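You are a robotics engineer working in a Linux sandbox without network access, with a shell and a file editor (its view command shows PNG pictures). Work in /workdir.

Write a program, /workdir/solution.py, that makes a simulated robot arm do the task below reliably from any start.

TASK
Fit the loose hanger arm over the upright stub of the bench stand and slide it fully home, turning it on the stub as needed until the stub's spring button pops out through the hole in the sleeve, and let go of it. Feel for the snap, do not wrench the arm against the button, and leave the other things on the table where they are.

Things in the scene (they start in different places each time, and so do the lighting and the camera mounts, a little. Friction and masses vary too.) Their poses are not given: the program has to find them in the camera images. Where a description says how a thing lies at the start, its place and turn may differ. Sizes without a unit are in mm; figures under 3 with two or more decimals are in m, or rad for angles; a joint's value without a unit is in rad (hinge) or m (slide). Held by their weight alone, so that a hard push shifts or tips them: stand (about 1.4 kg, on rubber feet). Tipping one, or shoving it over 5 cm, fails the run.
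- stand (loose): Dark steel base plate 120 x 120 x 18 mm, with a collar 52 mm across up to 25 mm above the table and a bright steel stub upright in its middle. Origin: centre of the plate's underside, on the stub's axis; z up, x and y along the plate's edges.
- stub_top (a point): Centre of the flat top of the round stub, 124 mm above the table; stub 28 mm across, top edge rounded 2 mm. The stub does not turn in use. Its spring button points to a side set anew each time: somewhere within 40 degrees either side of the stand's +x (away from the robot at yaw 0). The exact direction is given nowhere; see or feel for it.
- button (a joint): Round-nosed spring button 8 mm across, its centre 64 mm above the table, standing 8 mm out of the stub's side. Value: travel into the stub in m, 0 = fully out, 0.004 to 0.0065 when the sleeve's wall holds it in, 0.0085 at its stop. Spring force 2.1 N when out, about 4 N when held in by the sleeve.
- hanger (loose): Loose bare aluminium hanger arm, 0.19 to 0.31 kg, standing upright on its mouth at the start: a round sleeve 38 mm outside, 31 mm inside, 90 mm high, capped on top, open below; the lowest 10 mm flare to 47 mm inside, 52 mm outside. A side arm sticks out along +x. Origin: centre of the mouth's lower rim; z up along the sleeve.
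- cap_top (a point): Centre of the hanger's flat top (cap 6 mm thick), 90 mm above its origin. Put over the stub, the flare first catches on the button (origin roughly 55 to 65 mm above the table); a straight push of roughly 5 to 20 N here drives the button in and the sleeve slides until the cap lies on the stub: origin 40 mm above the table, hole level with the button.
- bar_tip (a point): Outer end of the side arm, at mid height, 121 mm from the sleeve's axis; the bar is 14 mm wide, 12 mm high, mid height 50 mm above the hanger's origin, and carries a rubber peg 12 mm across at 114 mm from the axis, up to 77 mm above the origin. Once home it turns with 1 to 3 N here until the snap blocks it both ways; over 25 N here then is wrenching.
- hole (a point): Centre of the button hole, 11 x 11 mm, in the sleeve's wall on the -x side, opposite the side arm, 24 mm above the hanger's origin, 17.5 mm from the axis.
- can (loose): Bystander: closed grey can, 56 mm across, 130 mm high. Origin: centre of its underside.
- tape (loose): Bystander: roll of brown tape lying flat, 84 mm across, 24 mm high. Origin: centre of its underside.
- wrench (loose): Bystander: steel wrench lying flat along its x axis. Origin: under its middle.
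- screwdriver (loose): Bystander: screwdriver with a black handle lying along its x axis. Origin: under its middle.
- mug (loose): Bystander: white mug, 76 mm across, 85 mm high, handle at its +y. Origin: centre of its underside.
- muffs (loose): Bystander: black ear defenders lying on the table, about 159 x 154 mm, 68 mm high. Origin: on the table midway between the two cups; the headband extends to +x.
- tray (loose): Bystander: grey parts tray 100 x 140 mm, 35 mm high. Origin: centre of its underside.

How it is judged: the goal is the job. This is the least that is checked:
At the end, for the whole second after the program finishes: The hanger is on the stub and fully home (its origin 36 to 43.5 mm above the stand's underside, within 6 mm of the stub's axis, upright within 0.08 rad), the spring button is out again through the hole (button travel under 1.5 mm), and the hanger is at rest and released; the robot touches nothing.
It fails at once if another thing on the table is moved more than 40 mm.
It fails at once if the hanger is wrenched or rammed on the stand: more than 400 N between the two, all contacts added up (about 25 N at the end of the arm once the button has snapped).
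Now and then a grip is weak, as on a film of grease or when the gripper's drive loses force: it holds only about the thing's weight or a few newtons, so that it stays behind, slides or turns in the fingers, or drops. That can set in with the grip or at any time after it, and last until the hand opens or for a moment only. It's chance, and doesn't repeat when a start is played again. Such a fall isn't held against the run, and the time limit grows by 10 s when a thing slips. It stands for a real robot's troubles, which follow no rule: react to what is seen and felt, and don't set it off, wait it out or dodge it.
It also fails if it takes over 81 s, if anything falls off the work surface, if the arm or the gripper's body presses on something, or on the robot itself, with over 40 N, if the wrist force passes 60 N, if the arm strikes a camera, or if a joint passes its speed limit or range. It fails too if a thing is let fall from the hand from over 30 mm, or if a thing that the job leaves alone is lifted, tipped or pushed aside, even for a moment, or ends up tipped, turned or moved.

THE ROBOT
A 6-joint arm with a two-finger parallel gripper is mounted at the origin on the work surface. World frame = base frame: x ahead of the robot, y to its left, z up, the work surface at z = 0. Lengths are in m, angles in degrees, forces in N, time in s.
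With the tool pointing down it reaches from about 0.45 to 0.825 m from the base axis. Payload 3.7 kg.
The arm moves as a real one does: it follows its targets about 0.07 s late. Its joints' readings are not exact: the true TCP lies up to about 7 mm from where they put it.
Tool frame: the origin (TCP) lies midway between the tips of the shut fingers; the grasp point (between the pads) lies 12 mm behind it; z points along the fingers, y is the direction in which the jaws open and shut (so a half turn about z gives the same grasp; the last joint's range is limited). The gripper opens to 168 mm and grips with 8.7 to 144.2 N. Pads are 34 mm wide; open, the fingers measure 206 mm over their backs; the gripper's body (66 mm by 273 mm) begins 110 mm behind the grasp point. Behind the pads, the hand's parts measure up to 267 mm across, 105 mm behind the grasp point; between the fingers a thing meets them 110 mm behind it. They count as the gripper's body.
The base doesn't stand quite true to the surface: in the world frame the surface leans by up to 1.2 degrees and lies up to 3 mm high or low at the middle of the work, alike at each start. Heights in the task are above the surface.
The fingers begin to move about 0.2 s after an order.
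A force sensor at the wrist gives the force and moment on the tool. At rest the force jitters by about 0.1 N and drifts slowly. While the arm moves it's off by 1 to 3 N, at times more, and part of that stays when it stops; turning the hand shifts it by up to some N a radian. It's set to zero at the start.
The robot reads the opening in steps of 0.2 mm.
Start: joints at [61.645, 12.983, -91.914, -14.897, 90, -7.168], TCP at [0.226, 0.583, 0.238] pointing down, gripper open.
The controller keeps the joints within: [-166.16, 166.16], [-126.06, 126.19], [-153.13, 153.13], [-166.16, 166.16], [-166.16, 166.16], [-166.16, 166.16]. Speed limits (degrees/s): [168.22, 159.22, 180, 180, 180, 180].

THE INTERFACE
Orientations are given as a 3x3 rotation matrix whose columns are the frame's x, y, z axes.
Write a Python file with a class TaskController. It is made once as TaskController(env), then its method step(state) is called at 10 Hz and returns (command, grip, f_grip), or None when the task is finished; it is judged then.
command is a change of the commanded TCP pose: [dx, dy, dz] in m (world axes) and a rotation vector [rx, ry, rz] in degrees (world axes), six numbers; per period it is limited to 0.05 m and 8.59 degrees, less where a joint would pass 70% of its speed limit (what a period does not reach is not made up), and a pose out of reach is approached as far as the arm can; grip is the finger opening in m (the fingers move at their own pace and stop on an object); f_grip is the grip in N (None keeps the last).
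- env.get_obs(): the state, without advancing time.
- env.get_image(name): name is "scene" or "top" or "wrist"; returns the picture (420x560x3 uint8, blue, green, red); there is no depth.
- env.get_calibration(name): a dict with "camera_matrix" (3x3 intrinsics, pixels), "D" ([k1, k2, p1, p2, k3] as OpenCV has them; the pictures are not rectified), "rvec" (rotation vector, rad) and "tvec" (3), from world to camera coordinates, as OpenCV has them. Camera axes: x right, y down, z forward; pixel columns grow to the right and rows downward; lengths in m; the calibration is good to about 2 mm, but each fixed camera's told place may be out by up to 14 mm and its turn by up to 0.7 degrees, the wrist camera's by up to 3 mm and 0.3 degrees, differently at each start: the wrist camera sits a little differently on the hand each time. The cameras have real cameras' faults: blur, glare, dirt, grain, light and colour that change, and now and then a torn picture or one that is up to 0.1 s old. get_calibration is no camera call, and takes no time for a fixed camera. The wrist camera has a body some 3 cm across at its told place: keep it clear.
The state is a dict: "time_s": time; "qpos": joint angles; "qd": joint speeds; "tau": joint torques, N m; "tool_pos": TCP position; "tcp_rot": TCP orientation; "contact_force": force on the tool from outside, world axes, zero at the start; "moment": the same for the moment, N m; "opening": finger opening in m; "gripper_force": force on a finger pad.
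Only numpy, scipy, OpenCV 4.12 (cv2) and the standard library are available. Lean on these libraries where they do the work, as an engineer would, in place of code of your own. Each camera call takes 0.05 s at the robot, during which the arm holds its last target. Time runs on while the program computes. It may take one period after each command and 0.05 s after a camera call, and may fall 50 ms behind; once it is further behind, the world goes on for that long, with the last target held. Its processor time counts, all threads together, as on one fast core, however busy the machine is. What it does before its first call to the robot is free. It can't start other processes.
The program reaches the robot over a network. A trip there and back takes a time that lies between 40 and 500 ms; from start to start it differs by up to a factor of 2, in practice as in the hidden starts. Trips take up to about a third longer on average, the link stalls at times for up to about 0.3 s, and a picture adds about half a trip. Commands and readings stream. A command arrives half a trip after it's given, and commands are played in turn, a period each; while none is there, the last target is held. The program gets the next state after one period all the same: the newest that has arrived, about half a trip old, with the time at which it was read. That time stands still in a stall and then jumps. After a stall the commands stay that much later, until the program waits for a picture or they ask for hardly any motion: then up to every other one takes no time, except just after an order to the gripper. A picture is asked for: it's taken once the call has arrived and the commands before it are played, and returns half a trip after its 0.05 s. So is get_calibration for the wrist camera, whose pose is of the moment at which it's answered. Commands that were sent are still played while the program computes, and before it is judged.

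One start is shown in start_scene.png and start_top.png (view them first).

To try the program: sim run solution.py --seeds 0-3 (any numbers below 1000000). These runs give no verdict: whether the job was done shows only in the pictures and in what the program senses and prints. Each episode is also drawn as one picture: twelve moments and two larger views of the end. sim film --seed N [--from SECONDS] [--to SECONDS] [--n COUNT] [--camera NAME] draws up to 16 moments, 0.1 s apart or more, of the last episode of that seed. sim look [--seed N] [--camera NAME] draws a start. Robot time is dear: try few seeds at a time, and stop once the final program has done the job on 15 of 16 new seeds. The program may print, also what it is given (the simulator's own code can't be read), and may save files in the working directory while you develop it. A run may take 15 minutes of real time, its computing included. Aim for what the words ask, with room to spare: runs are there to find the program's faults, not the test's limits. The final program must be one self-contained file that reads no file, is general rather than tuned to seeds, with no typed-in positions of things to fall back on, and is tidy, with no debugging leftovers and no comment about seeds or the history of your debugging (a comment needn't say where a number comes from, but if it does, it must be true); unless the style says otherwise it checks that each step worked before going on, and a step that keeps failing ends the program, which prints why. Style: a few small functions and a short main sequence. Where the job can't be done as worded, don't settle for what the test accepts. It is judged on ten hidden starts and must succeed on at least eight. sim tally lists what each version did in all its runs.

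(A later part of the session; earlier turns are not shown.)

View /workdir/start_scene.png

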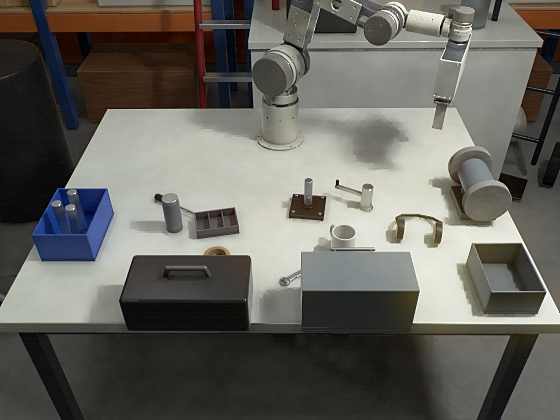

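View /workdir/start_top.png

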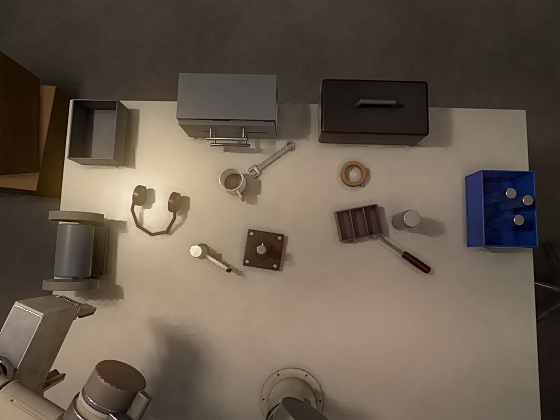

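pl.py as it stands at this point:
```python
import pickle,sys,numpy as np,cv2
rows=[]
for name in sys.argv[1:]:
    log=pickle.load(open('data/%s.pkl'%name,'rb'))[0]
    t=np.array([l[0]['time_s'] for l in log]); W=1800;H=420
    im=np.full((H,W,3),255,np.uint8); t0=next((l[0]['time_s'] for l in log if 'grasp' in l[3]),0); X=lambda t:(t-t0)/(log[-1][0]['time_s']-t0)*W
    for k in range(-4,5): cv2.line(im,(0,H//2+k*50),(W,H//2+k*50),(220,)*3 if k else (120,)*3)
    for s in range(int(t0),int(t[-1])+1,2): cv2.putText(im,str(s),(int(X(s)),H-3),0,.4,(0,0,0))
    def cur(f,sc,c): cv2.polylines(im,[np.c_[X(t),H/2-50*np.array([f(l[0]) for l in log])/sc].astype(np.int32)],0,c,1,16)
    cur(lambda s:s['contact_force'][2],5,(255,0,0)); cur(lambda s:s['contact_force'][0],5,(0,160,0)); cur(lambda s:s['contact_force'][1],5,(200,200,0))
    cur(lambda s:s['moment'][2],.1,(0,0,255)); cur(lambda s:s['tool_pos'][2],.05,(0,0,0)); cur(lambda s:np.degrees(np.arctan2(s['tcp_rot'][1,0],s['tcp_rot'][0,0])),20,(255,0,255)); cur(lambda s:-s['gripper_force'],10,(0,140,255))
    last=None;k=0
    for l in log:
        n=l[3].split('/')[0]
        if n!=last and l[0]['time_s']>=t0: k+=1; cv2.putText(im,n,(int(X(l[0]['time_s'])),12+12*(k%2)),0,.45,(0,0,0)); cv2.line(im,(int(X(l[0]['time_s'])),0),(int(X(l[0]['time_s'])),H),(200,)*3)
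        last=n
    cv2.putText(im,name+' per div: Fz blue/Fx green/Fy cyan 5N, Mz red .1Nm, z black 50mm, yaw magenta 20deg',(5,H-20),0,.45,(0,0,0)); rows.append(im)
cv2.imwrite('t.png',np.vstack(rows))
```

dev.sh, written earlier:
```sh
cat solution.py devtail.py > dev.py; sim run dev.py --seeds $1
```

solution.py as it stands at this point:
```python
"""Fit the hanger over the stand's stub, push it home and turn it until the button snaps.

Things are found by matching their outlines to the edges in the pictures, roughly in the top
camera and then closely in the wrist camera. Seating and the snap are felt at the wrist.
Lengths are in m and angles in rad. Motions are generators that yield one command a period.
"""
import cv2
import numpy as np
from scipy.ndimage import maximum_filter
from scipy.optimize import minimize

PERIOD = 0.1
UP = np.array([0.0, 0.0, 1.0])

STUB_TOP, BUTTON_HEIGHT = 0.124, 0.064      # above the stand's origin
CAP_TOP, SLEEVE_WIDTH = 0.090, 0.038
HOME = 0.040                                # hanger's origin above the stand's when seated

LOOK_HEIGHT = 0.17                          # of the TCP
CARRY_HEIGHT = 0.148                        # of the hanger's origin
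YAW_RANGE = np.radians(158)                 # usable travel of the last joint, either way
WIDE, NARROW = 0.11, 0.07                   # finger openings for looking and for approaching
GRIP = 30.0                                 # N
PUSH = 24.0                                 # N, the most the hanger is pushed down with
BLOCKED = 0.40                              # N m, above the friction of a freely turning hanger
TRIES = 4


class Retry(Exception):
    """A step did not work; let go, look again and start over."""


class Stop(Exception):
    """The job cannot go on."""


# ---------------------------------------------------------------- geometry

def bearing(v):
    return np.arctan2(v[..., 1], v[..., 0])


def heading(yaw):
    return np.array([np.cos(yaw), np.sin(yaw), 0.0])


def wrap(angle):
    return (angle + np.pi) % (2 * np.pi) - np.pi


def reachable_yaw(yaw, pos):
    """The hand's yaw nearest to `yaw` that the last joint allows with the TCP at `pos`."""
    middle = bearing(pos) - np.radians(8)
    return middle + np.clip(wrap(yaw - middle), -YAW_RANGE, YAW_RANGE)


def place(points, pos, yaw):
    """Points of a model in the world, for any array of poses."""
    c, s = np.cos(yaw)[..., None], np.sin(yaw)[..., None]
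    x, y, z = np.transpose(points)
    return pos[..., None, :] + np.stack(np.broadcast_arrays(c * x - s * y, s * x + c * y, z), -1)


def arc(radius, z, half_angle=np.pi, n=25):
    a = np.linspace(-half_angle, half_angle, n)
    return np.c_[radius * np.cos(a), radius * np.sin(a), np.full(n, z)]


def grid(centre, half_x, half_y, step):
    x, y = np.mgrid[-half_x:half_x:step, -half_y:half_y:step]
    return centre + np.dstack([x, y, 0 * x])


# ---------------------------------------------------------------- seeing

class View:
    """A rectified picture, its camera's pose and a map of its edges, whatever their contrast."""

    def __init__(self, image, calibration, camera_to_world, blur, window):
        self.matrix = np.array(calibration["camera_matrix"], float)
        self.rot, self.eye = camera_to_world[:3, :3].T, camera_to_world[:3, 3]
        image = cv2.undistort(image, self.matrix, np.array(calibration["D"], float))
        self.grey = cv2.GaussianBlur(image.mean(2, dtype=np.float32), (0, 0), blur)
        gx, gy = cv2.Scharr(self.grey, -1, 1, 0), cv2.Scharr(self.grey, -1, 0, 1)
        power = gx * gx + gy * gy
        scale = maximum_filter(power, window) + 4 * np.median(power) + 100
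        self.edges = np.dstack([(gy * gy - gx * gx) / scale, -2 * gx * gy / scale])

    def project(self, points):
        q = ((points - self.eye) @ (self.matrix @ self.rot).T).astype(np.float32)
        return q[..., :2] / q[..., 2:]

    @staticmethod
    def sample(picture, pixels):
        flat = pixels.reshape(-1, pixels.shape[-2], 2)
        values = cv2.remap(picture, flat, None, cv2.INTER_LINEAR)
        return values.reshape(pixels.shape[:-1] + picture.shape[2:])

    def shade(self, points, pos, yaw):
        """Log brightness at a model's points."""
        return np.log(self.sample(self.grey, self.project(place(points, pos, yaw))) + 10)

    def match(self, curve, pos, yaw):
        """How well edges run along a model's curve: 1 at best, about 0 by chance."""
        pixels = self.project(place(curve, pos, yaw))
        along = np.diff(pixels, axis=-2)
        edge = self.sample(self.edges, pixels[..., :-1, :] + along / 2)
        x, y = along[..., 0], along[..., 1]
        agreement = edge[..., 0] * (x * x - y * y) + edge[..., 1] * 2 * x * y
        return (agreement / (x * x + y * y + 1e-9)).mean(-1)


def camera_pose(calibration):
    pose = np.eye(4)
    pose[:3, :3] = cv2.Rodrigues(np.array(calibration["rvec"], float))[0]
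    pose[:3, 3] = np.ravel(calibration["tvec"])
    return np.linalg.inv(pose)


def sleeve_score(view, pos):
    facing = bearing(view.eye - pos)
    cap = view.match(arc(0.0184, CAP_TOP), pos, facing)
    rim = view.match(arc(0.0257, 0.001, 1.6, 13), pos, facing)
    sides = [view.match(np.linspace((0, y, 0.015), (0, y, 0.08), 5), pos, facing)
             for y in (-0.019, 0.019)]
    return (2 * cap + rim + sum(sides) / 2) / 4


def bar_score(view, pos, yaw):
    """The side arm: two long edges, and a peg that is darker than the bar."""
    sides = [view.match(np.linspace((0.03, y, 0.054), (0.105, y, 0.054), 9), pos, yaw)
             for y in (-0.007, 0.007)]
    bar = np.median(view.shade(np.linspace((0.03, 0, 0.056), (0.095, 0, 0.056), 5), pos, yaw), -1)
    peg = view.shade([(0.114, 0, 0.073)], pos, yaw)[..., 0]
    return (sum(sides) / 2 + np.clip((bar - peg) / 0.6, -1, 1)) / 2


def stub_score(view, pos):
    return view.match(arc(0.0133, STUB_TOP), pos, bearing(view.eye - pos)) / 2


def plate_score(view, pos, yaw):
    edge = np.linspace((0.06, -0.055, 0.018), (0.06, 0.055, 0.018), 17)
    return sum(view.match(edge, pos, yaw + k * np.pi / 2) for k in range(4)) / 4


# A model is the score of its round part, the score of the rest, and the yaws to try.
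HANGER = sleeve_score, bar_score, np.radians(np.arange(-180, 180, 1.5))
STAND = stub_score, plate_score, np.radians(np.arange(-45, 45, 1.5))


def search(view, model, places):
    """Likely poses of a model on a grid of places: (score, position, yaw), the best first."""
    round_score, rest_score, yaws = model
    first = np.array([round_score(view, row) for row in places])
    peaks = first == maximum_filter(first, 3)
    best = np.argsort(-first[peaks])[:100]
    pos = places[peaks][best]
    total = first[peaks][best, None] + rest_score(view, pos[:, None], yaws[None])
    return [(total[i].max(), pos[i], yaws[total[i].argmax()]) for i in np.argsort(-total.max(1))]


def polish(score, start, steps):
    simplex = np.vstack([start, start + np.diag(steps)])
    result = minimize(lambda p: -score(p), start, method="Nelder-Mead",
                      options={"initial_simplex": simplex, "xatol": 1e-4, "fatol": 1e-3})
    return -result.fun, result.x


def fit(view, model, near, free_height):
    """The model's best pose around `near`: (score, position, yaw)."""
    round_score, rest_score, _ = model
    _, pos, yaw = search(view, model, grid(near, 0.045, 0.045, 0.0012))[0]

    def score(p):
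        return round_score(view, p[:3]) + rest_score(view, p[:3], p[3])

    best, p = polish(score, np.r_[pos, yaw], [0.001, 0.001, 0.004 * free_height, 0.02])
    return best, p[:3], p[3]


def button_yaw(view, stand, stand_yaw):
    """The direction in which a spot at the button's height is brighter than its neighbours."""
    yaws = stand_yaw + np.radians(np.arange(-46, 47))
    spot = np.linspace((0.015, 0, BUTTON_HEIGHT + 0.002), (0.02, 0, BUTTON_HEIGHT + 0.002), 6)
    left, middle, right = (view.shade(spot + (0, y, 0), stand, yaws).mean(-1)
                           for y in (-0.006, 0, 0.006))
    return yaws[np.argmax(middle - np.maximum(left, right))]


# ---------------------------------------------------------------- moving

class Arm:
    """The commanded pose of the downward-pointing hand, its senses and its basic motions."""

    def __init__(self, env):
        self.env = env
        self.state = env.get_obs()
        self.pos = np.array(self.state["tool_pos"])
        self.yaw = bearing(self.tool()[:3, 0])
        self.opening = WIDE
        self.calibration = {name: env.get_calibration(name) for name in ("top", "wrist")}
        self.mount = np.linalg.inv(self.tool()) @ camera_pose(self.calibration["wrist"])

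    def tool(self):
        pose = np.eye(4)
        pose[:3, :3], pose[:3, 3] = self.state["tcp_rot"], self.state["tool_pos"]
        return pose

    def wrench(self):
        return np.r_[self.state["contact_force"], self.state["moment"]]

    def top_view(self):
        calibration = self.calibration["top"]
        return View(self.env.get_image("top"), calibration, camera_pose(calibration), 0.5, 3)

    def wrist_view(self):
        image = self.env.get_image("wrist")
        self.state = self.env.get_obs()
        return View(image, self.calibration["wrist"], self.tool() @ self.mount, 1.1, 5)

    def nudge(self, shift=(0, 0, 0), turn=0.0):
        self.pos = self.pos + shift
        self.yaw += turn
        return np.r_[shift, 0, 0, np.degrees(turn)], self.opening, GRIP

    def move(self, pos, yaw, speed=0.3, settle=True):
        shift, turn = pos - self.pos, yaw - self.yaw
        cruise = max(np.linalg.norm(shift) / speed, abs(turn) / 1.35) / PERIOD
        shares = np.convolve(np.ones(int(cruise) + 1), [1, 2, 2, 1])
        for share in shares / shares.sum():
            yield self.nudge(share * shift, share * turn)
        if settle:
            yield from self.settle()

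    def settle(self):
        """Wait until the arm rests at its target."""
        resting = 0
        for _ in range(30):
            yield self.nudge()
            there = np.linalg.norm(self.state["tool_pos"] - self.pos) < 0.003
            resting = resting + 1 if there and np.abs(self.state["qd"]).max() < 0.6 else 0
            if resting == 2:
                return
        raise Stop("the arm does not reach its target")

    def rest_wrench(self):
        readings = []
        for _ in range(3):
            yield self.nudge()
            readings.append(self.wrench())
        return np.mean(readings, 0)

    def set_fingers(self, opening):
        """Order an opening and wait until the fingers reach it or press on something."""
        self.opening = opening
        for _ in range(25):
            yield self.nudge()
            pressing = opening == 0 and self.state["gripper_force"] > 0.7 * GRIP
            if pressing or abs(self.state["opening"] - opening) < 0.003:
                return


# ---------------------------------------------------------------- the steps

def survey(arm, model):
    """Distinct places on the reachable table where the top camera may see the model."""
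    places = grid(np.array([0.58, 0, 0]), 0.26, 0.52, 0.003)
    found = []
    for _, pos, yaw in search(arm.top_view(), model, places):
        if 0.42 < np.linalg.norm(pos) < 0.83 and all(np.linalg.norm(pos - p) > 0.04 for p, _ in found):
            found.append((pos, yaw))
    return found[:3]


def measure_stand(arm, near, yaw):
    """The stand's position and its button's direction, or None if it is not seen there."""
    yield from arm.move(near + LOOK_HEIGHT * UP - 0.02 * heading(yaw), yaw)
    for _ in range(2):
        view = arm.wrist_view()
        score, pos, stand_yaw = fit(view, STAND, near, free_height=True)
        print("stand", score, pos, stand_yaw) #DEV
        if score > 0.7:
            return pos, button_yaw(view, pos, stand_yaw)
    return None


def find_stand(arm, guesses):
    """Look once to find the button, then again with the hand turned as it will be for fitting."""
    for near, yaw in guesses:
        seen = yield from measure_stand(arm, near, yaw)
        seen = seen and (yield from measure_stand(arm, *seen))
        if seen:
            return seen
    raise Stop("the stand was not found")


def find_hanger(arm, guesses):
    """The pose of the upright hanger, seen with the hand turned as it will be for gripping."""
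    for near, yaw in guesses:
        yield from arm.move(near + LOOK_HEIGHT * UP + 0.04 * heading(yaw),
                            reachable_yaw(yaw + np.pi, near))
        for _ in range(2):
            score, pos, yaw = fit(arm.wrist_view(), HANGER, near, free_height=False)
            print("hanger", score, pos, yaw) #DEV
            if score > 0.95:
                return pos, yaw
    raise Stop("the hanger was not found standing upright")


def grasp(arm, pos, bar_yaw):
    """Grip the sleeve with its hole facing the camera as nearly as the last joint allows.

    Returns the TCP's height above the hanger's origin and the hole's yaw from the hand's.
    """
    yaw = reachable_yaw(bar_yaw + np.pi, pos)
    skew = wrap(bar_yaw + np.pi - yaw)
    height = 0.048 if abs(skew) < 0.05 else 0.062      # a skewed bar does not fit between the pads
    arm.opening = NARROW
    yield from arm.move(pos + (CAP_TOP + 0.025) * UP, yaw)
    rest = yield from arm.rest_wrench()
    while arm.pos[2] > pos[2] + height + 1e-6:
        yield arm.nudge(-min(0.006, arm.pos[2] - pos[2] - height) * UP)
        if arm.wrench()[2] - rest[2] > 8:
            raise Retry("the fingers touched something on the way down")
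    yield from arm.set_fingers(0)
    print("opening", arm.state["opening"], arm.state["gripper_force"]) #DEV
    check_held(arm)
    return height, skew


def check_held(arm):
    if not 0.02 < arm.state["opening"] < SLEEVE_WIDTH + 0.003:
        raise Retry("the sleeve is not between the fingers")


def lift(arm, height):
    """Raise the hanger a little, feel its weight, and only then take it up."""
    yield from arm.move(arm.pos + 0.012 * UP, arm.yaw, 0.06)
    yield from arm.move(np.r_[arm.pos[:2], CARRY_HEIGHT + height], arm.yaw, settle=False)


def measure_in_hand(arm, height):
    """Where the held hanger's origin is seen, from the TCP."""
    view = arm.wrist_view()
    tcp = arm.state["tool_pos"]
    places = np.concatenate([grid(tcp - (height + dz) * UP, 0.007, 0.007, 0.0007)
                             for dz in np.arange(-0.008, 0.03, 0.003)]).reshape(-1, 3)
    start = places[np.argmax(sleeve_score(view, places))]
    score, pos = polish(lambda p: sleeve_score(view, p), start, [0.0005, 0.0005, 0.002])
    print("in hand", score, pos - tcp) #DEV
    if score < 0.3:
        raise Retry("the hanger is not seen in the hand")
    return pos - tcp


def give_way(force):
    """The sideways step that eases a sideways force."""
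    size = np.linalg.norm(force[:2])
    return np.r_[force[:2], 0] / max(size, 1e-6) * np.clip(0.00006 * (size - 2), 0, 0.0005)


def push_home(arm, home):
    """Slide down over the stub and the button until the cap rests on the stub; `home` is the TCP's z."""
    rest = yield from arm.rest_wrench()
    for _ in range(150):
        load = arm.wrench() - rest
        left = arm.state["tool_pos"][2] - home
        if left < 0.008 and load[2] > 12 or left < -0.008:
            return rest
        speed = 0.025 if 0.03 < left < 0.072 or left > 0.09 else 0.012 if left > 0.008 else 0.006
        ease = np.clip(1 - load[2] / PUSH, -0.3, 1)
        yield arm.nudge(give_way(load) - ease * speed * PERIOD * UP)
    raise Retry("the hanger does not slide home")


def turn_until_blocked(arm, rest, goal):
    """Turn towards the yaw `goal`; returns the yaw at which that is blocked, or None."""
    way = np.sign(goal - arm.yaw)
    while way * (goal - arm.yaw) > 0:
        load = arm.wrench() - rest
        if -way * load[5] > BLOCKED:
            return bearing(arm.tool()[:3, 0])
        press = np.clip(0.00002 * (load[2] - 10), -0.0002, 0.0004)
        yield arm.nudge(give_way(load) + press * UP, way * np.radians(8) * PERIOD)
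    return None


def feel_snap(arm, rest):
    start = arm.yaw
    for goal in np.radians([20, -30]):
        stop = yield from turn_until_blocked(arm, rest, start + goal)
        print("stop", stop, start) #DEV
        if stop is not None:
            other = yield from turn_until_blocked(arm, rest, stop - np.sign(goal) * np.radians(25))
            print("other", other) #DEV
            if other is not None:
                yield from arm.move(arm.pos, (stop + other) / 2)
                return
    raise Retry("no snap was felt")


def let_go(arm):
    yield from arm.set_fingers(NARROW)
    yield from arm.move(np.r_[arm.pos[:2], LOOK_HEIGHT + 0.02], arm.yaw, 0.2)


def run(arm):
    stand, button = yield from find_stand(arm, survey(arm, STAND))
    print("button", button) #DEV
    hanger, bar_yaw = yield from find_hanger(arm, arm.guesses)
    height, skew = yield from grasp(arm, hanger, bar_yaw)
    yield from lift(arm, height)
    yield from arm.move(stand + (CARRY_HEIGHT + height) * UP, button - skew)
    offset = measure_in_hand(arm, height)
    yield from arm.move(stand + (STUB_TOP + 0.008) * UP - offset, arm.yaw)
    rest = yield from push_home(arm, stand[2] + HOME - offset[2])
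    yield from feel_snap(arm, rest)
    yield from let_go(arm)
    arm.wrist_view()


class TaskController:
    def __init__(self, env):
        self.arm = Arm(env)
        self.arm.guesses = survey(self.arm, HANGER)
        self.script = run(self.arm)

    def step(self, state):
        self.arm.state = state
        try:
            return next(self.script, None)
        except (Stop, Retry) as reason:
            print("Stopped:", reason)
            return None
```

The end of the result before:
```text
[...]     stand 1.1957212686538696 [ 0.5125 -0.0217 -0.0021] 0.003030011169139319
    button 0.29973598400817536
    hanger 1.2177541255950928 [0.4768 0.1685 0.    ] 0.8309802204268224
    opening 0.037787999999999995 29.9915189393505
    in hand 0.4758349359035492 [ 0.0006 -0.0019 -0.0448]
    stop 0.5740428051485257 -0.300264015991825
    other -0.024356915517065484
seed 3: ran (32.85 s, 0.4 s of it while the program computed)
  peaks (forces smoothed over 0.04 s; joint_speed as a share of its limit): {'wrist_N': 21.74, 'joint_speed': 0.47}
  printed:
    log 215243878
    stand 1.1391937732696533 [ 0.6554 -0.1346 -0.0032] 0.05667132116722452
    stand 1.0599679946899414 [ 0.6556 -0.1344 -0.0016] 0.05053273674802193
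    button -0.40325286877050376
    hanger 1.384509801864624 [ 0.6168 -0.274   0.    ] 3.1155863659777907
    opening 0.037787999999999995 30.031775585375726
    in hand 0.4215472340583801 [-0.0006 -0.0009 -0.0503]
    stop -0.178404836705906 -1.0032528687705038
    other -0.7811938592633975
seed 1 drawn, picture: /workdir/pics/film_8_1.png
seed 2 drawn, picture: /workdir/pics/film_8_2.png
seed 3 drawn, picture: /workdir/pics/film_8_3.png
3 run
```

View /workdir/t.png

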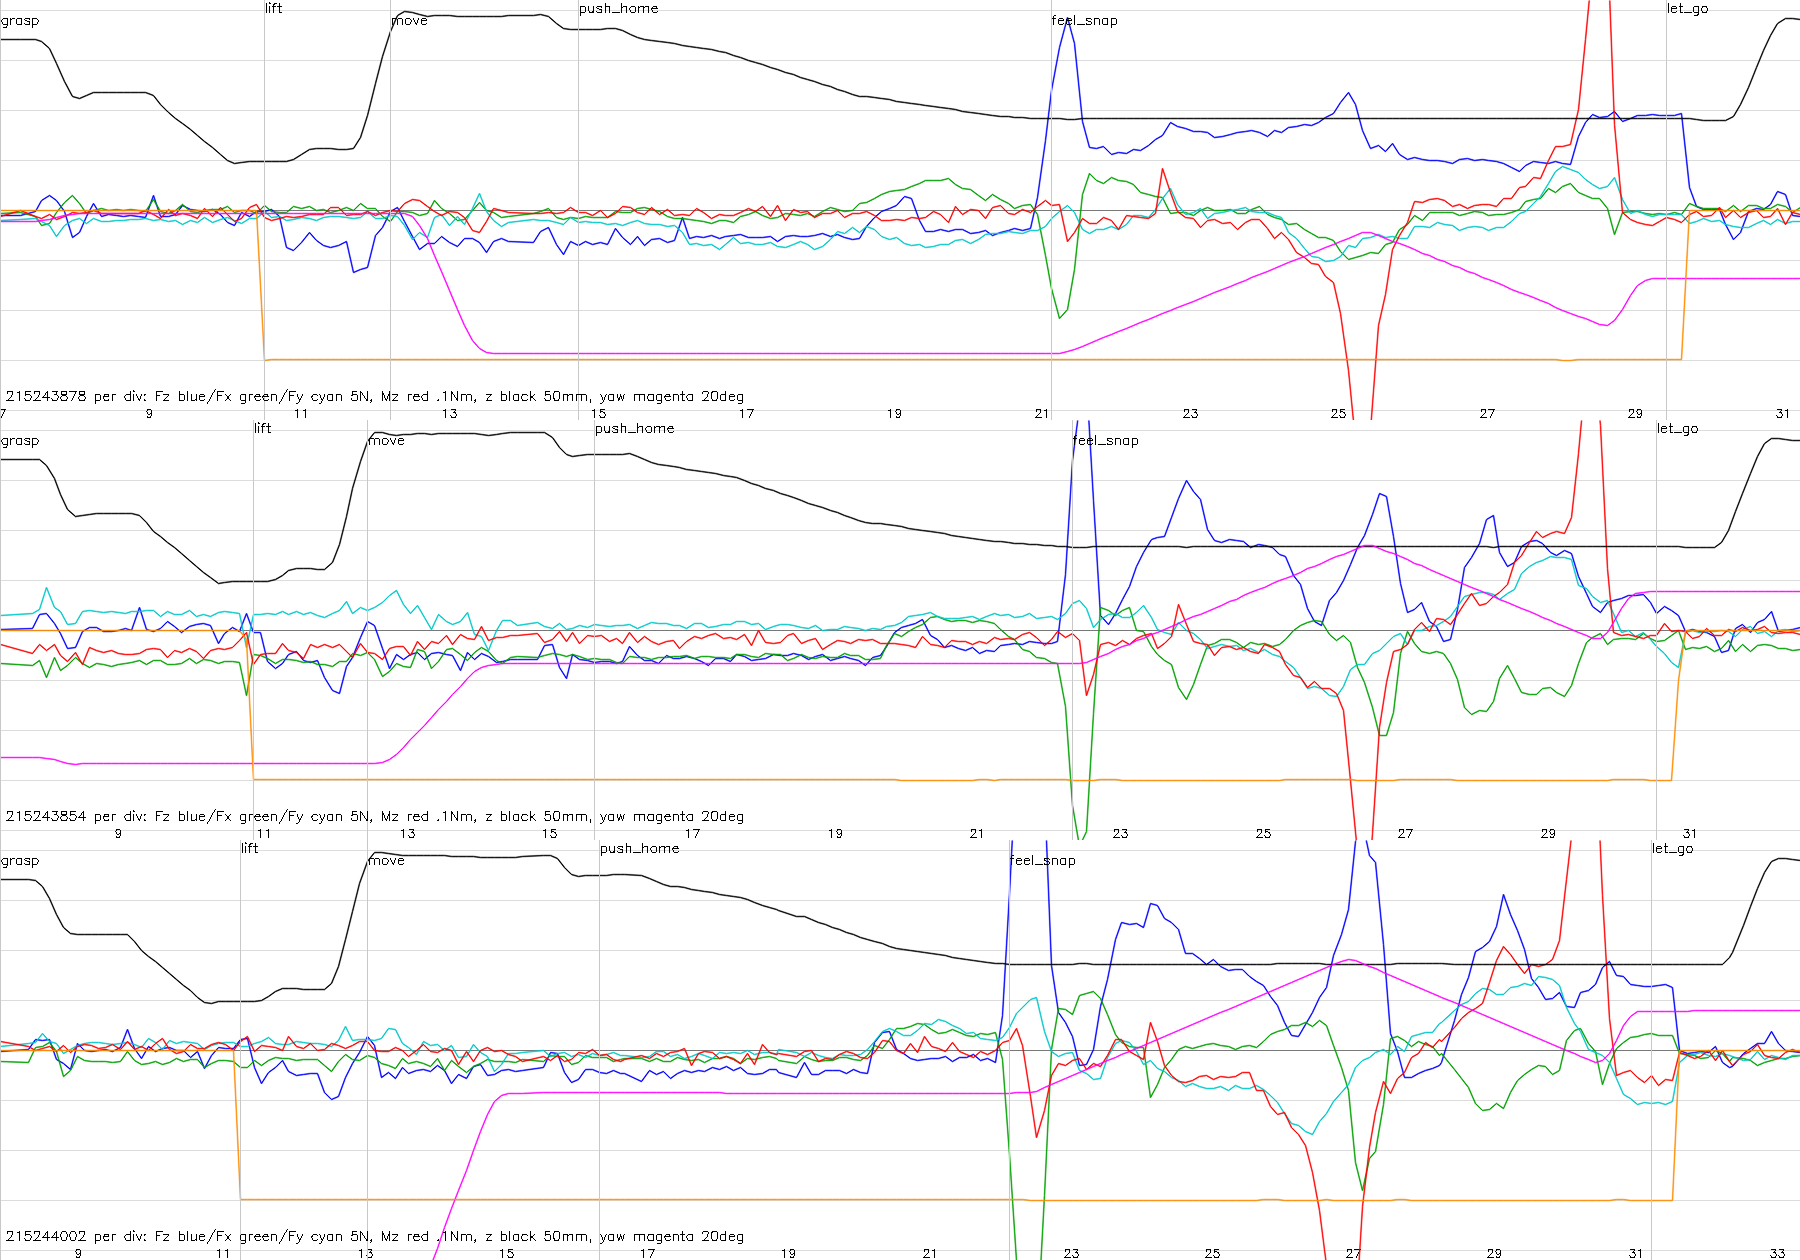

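```bash
cd /workdir; python3 - <<'E'
s=open('solution.py').read()
head=s[:s.index('# ---------------------------------------------------------------- moving')]
a=head.index('LOOK_HEIGHT = '); b=head.index('class Retry')
head=head[:a]+'''LOOK_HEIGHT = 0.17                          # of the TCP above the origin of what it looks at
GRASP_HEIGHT = 0.050                        # of the TCP above the hanger's origin
CARRY_HEIGHT = 0.205                        # of the TCP; the hanger clears the stub and the can
YAW_RANGE = np.radians(160)                 # usable travel of the last joint, either way
WIDE, NARROW = 0.11, 0.07                   # finger openings for looking and for approaching
FIRM, LIGHT = 30.0, 16.0                    # N; the light grip slides before a push gets hard
PUSH = 24.0                                 # N, the most the hanger is pushed down with
BLOCKED = 0.24                              # N m; 2 N at the end of the side arm
TRIES = 5


'''+head[b:]
body='''# ---------------------------------------------------------------- moving

class Arm:
    """The commanded pose of the downward-pointing hand, its senses and its basic motions."""

    def __init__(self, env):
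        self.env = env
        self.state = env.get_obs()
        self.pos = np.array(self.state["tool_pos"])
        self.yaw = bearing(self.tool()[:3, 0])
        self.opening, self.grip, self.holding = WIDE, FIRM, False
        self.zero = np.zeros(6)
        self.calibration = {name: env.get_calibration(name) for name in ("top", "wrist")}
        self.mount = np.linalg.inv(self.tool()) @ camera_pose(self.calibration["wrist"])

    def tool(self):
        pose = np.eye(4)
        pose[:3, :3], pose[:3, 3] = self.state["tcp_rot"], self.state["tool_pos"]
        return pose

    def load(self):
        """Force and moment on the hand since the last tare."""
        return np.r_[self.state["contact_force"], self.state["moment"]] - self.zero

    def top_view(self):
        calibration = self.calibration["top"]
        return View(self.env.get_image("top"), calibration, camera_pose(calibration), 0.5, 3)

    def wrist_view(self):
        image = self.env.get_image("wrist")
        self.state = self.env.get_obs()
        return View(image, self.calibration["wrist"], self.tool() @ self.mount, 1.1, 5)

    def nudge(self, shift=(0, 0, 0), turn=0.0):
        """One period's command."""
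        if self.holding and self.state["opening"] < SLEEVE_WIDTH / 2:
            self.holding = False
            raise Retry("the hanger slipped out of the fingers")
        self.pos = self.pos + shift
        self.yaw += turn
        return np.r_[shift, 0, 0, np.degrees(turn)], self.opening, self.grip

    def move(self, pos, yaw, speed=0.3, settle=True):
        shift, turn = pos - self.pos, yaw - self.yaw
        cruise = max(np.linalg.norm(shift) / speed, abs(turn) / 1.35) / PERIOD
        shares = np.convolve(np.ones(int(cruise) + 1), [1, 2, 2, 1])
        for share in shares / shares.sum():
            yield self.nudge(share * shift, share * turn)
        if settle:
            yield from self.settle()

    def rise(self):
        yield from self.move(np.r_[self.pos[:2], CARRY_HEIGHT], self.yaw, 0.2, settle=False)

    def lower(self, z, speed, force):
        """Go down to the height z; returns False if `force` is met first."""
        while self.pos[2] > z + 1e-6:
            if self.load()[2] > force:
                return False
            yield self.nudge(-min(speed * PERIOD, self.pos[2] - z) * UP)
        yield from self.settle()
        return self.load()[2] < force

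    def settle(self):
        """Wait until the arm rests at its target."""
        resting = 0
        for _ in range(30):
            yield self.nudge()
            there = np.linalg.norm(self.state["tool_pos"] - self.pos) < 0.004
            resting = resting + 1 if there and np.abs(self.state["qd"]).max() < 0.6 else 0
            if resting == 2:
                return
        raise Retry("the arm does not reach its target")

    def mean_load(self):
        readings = []
        for _ in range(3):
            yield self.nudge()
            readings.append(self.load())
        return np.mean(readings, 0)

    def tare(self):
        self.zero = self.zero + (yield from self.mean_load())

    def set_fingers(self, opening):
        """Order an opening and wait until the fingers reach it or press on something."""
        self.opening, self.grip, self.holding = opening, FIRM, False
        for _ in range(20):
            yield self.nudge()
            pressing = opening == 0 and self.state["gripper_force"] > 0.7 * FIRM
            if pressing or abs(self.state["opening"] - opening) < 0.003:
                return


# ---------------------------------------------------------------- finding

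def survey(view, model):
    """The three likeliest poses of a model on the reachable table, seen by the top camera."""
    found = []
    for _, pos, yaw in search(view, model, grid(0.58 * heading(0), 0.26, 0.52, 0.003)):
        distinct = all(np.linalg.norm(pos - other) > 0.04 for other, _ in found)
        if distinct and 0.42 < np.linalg.norm(pos) < 0.83:
            found.append((pos, yaw))
    return found[:3]


def look_at_stand(arm, near, yaw):
    """The stand's position and its button's direction, or None if it is not seen there."""
    yield from arm.move(near + LOOK_HEIGHT * UP - 0.02 * heading(yaw), yaw)
    for _ in range(2):
        view = arm.wrist_view()
        score, pos, stand_yaw = fit(view, STAND, near, free_height=True)
        print("stand", score, pos, stand_yaw) #DEV
        if score > 0.7:
            return pos, button_yaw(view, pos, stand_yaw)
    return None


def find_stand(arm, guesses):
    """Look once to find the button, then again with the hand turned as it will be for fitting."""
    for near, yaw in guesses:
        seen = yield from look_at_stand(arm, near, yaw)
        seen = seen and (yield from look_at_stand(arm, *seen))
        if seen:
            return seen
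    raise Stop("the stand was not found")


def look_for_hanger(arm, guesses):
    """The upright hanger's position and its side arm's direction, or None if it is not seen."""
    for near, yaw in guesses:
        yield from arm.move(near + LOOK_HEIGHT * UP + 0.04 * heading(yaw),
                            reachable_yaw(yaw + np.pi, near))
        for _ in range(2):
            score, pos, yaw = fit(arm.wrist_view(), HANGER, near, free_height=False)
            print("hanger", score, pos, yaw) #DEV
            if score > 0.95:
                return pos, yaw
    return None


def find_hanger(arm, guesses):
    """Try the guesses; failing that, move the arm out of the top camera's way and search anew."""
    seen = yield from look_for_hanger(arm, guesses)
    if not seen:
        aside = np.copysign(1.1, arm.pos[1])
        yield from arm.move(0.48 * heading(aside) + 0.26 * UP, aside)
        seen = yield from look_for_hanger(arm, survey(arm.top_view(), HANGER))
    if not seen:
        raise Stop("the hanger is not found standing upright")
    return seen


def measure_in_hand(arm):
    """Where the held hanger's origin is seen, from the TCP."""
    for _ in range(2):
        view = arm.wrist_view()
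        tcp = arm.state["tool_pos"]
        places = np.concatenate([grid(tcp - (GRASP_HEIGHT + slide) * UP, 0.007, 0.007, 0.0007)
                                 for slide in np.arange(-0.03, 0.03, 0.003)]).reshape(-1, 3)
        start = places[np.argmax(sleeve_score(view, places))]
        score, pos = polish(lambda p: sleeve_score(view, p), start, [0.0005, 0.0005, 0.002])
        print("in hand", score, pos - tcp) #DEV
        if score > 0.25:
            return pos - tcp
    raise Retry("the hanger does not sit straight in the hand")


# ---------------------------------------------------------------- handling

def grasp(arm, hanger, bar_yaw):
    """Grip the sleeve with the side arm between the fingers; returns the hole's yaw in the hand."""
    yaw = reachable_yaw(bar_yaw + np.pi, hanger)
    arm.opening = NARROW
    yield from arm.move(hanger + (CAP_TOP + 0.035) * UP, yaw)
    yield from arm.tare()
    if not (yield from arm.lower(hanger[2] + GRASP_HEIGHT, 0.06, force=8)):
        raise Retry("the fingers touched something on the way down")
    yield from arm.tare()
    yield from arm.set_fingers(0)
    print("opening", arm.state["opening"], arm.state["gripper_force"]) #DEV
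    if abs(arm.state["opening"] - SLEEVE_WIDTH) > 0.004:
        raise Retry("the sleeve is not between the fingers")
    arm.holding = True
    return wrap(bar_yaw + np.pi - yaw)


def carry(arm, stand, yaw):
    """Lift the hanger, check that it comes along, and bring it over the stub."""
    yield from arm.move(arm.pos + 0.010 * UP, arm.yaw, 0.06)
    weight = -(yield from arm.mean_load())[2]
    print("weight", weight) #DEV
    if weight < 1.0:
        raise Retry("the hanger stayed on the table")
    yield from arm.rise()
    yield from arm.move(np.r_[stand[:2], CARRY_HEIGHT], yaw)


def give_way(load):
    """The sideways step that eases a sideways force of more than 2 N."""
    size = max(np.linalg.norm(load[:2]), 1e-6)
    return np.r_[load[:2], 0] / size * np.clip(0.00006 * (size - 2), 0, 0.0005)


def push_home(arm, home):
    """Slide down over stub and button until the cap meets the stub, the TCP near the height `home`."""
    arm.grip = LIGHT
    stalled = 0
    while stalled < 10:
        load, left = arm.load(), arm.pos[2] - home
        if left < 0.009 and load[2] > 7:
            return
        if left < -0.008:
            raise Retry("the fingers slid along the sleeve")
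        stalled += load[2] > 0.7 * PUSH
        # Slow where the flare meets the stub and the button, slowest where the cap lands.
        speed = np.interp(left, [0.007, 0.010, 0.028, 0.034, 0.066, 0.072],
                          [0.0025, 0.010, 0.010, 0.025, 0.025, 0.012])
        ease = np.clip(1 - load[2] / PUSH, -0.3, 1)
        yield arm.nudge(give_way(load) - ease * speed * PERIOD * UP)
    raise Retry("the hanger does not slide home")


def turn_until_blocked(arm, goal):
    """Turn towards the yaw `goal`, pressing lightly; returns the yaw where that is blocked, or None."""
    way = np.sign(goal - arm.yaw)
    while way * (goal - arm.yaw) > 0:
        load = arm.load()
        resistance = -way * load[5]
        if resistance > BLOCKED:
            return bearing(arm.tool()[:3, 0])
        rate = np.radians(6 if resistance > 0.1 else 12)
        ease = np.clip(0.000008 * (load[2] - 6), -0.0001, 0.0003)
        yield arm.nudge(give_way(load) + ease * UP, way * rate * PERIOD)
    return None


def feel_snap(arm, expected, spread):
    """Turn around the expected yaw until the button blocks both ways, and rest between the stops."""
    for way in (1, -1):
        first = yield from turn_until_blocked(arm, expected + way * spread)
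        if first is None:
            continue
        second = yield from turn_until_blocked(arm, first - way * np.radians(48))
        print("stops", first, second, expected) #DEV
        if second is None or abs(first - second) < np.radians(8):
            raise Retry("the hanger is not blocked both ways with the button's play")
        yield from arm.move(arm.pos, (first + second) / 2)
        return
    raise Retry("no snap was felt")


def put_back(arm, pos, yaw):
    """Stand the held hanger on the table where it was taken from."""
    if np.linalg.norm((arm.pos - pos)[:2]) > 0.01:
        yield from arm.rise()
        yield from arm.move(np.r_[pos[:2], CARRY_HEIGHT], yaw, settle=False)
        yield from arm.move(pos + (GRASP_HEIGHT + 0.045) * UP, yaw, 0.2)
        yield from arm.tare()
    arm.grip = LIGHT
    yield from arm.lower(pos[2] + GRASP_HEIGHT, 0.015, force=12)


def let_go(arm):
    yield from arm.set_fingers(NARROW)
    yield from arm.rise()
    arm.opening = WIDE


def is_on(stand, pos):
    return np.linalg.norm((pos - stand)[:2]) < 0.02


def fit_hanger(arm, stand, button, hanger, bar_yaw, spread):
    """One try, from the table or from wherever on the stub the last try left the hanger."""
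    hole = yield from grasp(arm, hanger, bar_yaw)
    grasp_yaw = arm.yaw
    try:
        if not is_on(stand, hanger):
            yield from carry(arm, stand, button - hole)
        offset = measure_in_hand(arm)
        if not is_on(stand, hanger):
            yield from arm.move(stand + (STUB_TOP + 0.008) * UP - offset, arm.yaw)
            yield from arm.tare()
        yield from push_home(arm, stand[2] + HOME - offset[2])
        yield from feel_snap(arm, button - hole, spread)
    except Retry:
        threaded = is_on(stand, arm.pos) and arm.pos[2] < stand[2] + STUB_TOP + 0.02
        if arm.holding and not threaded and not is_on(stand, hanger):
            yield from put_back(arm, hanger, grasp_yaw)
        raise


def run(arm):
    view = arm.top_view()
    guesses = survey(view, HANGER)
    stand, button = yield from find_stand(arm, survey(view, STAND))
    print("button", button) #DEV
    seated = (stand + HOME * UP, button + np.pi)
    for attempt in range(TRIES):
        hanger = yield from find_hanger(arm, guesses)
        try:
            yield from fit_hanger(arm, stand, button, *hanger, np.radians(50 if attempt else 30))
            snapped = True
        except Retry as reason:
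            print("Trying again:", reason)
            snapped = False
        guesses = [seated, hanger] if is_on(stand, arm.pos) else [hanger]
        yield from let_go(arm)
        if snapped and (yield from look_for_hanger(arm, [seated])):
            print("Done: the hanger is home and the button blocks it both ways.")
            return
    raise Stop(f"the hanger is not fitted after {TRIES} tries")


class TaskController:
    def __init__(self, env):
        self.arm = Arm(env)
        self.script = run(self.arm)

    def step(self, state):
        self.arm.state = state
        try:
            return next(self.script, None)
        except (Retry, Stop) as reason:
            print("Stopped:", reason)
            return None
'''
open('solution.py','w').write(head+body)
E
sh dev.sh 4-9; python3 pl.py $(ls -tr data | tail -4 | sed 's/.pkl//')
```

View /workdir/t.png

```text
seed 4: ran (53.82 s, 0.85 s of it while the program computed)
  peaks (forces smoothed over 0.04 s; joint_speed as a share of its limit): {'wrist_N': 27.96, 'joint_speed': 0.51}
  printed:
    log 215452431
    stand 1.025991678237915 [ 0.5723 -0.0351 -0.0049] -0.23955120138890942
    stand 0.9952266216278076 [ 0.5724 -0.0354 -0.0037] -0.23951091397311663
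    button -0.15224445137340015
    hanger 1.226855993270874 [ 0.5735 -0.2016  0.    ] -1.8619000233993743
    opening 0.037787999999999995 29.997255607740954
    weight 2.534779364429117
    in hand 0.27614402770996094 [ 0.0061 -0.0028 -0.0385]
    Trying again: the hanger does not slide home
    hanger 1.2184979915618896 [ 0.5734 -0.0329  0.0363] 2.9875904141498344
    opening 0.037787999999999995 29.9909189902246
    in hand 0.44109785556793213 [ 0.0013 -0.0008 -0.0439]
    Trying again: the fingers slid along the sleeve
    hanger 1.2628365755081177 [ 0.5708 -0.0336  0.0363] 2.9614094038424272
    opening 0.037787999999999995 29.987053380464204
    in hand 0.4818035364151001 [ 0.0034 -0.0011 -0.0442]
    stops 0.15084162130136847 -0.39597440668705947 -0.15224445137340015
    hanger 1.290042519569397 [ 0.5709 -0.0337  0.0363] 2.9989974696293835
    Done: the hanger is home and the button blocks it both ways.
seed 5: ran (36.48 s, 0.87 s of it while the program computed)
  peaks (forces smoothed over 0.04 s; joint_speed as a share of its limit): {'wrist_N': 10.37, 'joint_speed': 0.43}
  printed:
    log 215452308
    stand 0.9890226125717163 [ 0.5685 -0.0924 -0.0073] -0.10243331262818672
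    stand 0.9884076714515686 [ 0.57   -0.0916 -0.0035] -0.10759640254921364
    button 0.34618920296931205
    hanger 1.3884491920471191 [0.5119 0.3488 0.    ] 2.2594632042339144
    opening 0.037787999999999995 29.93922431138344
    weight 2.7408600063815887
    in hand 0.5013964176177979 [ 0.0015 -0.0014 -0.0442]
    stops 0.5409145779342753 -0.005003844410021527 0.34618920296931205
    hanger 1.2572910785675049 [ 0.5677 -0.0924  0.0365] -2.8545151045143893
    Done: the hanger is home and the button blocks it both ways.
seed 6: ran (37.83 s, 0.84 s of it while the program computed)
  peaks (forces smoothed over 0.04 s; joint_speed as a share of its limit): {'wrist_N': 15.41, 'joint_speed': 0.54}
  printed:
    log 215452329
    stand 1.0823614597320557 [ 0.4785  0.0199 -0.    ] -0.06784795467352688
    stand 1.022713541984558 [0.4795 0.0196 0.0011] -0.06774056316878721
    button 0.5605779675491714
    hanger 1.3794692754745483 [0.4011 0.3515 0.    ] 0.8756097175634356
    opening 0.037787999999999995 30.16918446868658
    weight 3.565532502953104
    in hand 0.4879821538925171 [ 0.0016 -0.001  -0.041 ]
    stops 0.8812264008022369 0.3460982100153459 0.6139239550958436
    hanger 1.2375504970550537 [0.4775 0.0189 0.0411] -2.57860079106534
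    Done: the hanger is home and the button blocks it both ways.
seed 7: ran (36.97 s, 0.59 s of it while the program computed)
  peaks (forces smoothed over 0.04 s; joint_speed as a share of its limit): {'wrist_N': 12.11, 'joint_speed': 0.34}
  printed:
    log 215452372
    stand 1.2103205919265747 [ 0.6137  0.0425 -0.0002] -0.1561421411388491
    stand 1.1378114223480225 [0.6142 0.0425 0.0019] -0.157222644018647
    button -0.34920886173802324
    hanger 1.2497817277908325 [0.5001 0.4282 0.    ] -0.6794635006104031
    opening 0.037787999999999995 29.951299609383568
    weight 2.755471258352585
    in hand 0.40224823355674744 [ 0.0036 -0.0004 -0.0403]
    stops -0.1761697109245093 -0.712159197901096 -0.3492088617380228
    hanger 1.4512014389038086 [0.6149 0.0424 0.0419] 2.699306011906959
    Done: the hanger is home and the button blocks it both ways.
seed 8: ran (38.89 s, 0.76 s of it while the program computed)
  peaks (forces smoothed over 0.04 s; joint_speed as a share of its limit): {'wrist_N': 18.31, 'joint_speed': 0.35}
  printed:
    log 215507309
    stand 1.1045875549316406 [ 0.5854  0.0669 -0.0005] 0.17775200650410874
    stand 1.0210280418395996 [0.5858 0.0665 0.0008] 0.1801687393684546
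    button 0.616501052367037
    hanger 1.20833158493042 [ 0.4833 -0.3802  0.    ] -2.854243155826448
    opening 0.037787999999999995 29.945072653354146
    weight 3.3303555758558985
    in hand 0.3653246760368347 [-0.0007 -0.0014 -0.0583]
    stops 0.9303484220734182 0.375936762375328 0.6165010523670366
    hanger 1.3519200086593628 [0.5836 0.064  0.0408] -2.5370540671676007
    Done: the hanger is home and the button blocks it both ways.
seed 9: ran (45.49 s, 1.14 s of it while the program computed)
  peaks (forces smoothed over 0.04 s; joint_speed as a share of its limit): {'wrist_N': 17.08, 'joint_speed': 0.44}
  printed:
    log 215509261
    stand 1.126450777053833 [0.6471 0.0519 0.0003] -0.24757415553175316
    stand 1.0443594455718994 [0.6486 0.0519 0.0019] -0.2482776847337264
    button 0.3800408459842322
    hanger 1.1958727836608887 [ 0.4943 -0.2766  0.    ] 0.5401680088109009
    opening 0.037787999999999995 29.996863722335547
    weight -1.1826235164467602
    Trying again: the hanger stayed on the table
    hanger 1.2346069812774658 [ 0.4933 -0.2767  0.    ] 0.5339709952223739
    opening 0.037787999999999995 29.995918161584996
    weight 3.0051427032875933
    in hand 0.4015021324157715 [-0.0001 -0.0026 -0.0525]
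    stops 0.5830136574648982 0.03865296546619019 0.3800408459842322
    hanger 1.1659903526306152 [0.6473 0.0524 0.0419] -2.8300449329945025
    Done: the hanger is home and the button blocks it both ways.
seed 4 drawn, picture: /workdir/pics/film_14_4.png
seed 5 drawn, picture: /workdir/pics/film_14_5.png
seed 6 drawn, picture: /workdir/pics/film_14_6.png
seed 7 drawn, picture: /workdir/pics/film_14_7.png
seed 8 drawn, picture: /workdir/pics/film_14_8.png
seed 9 drawn, picture: /workdir/pics/film_14_9.png
6 run
```

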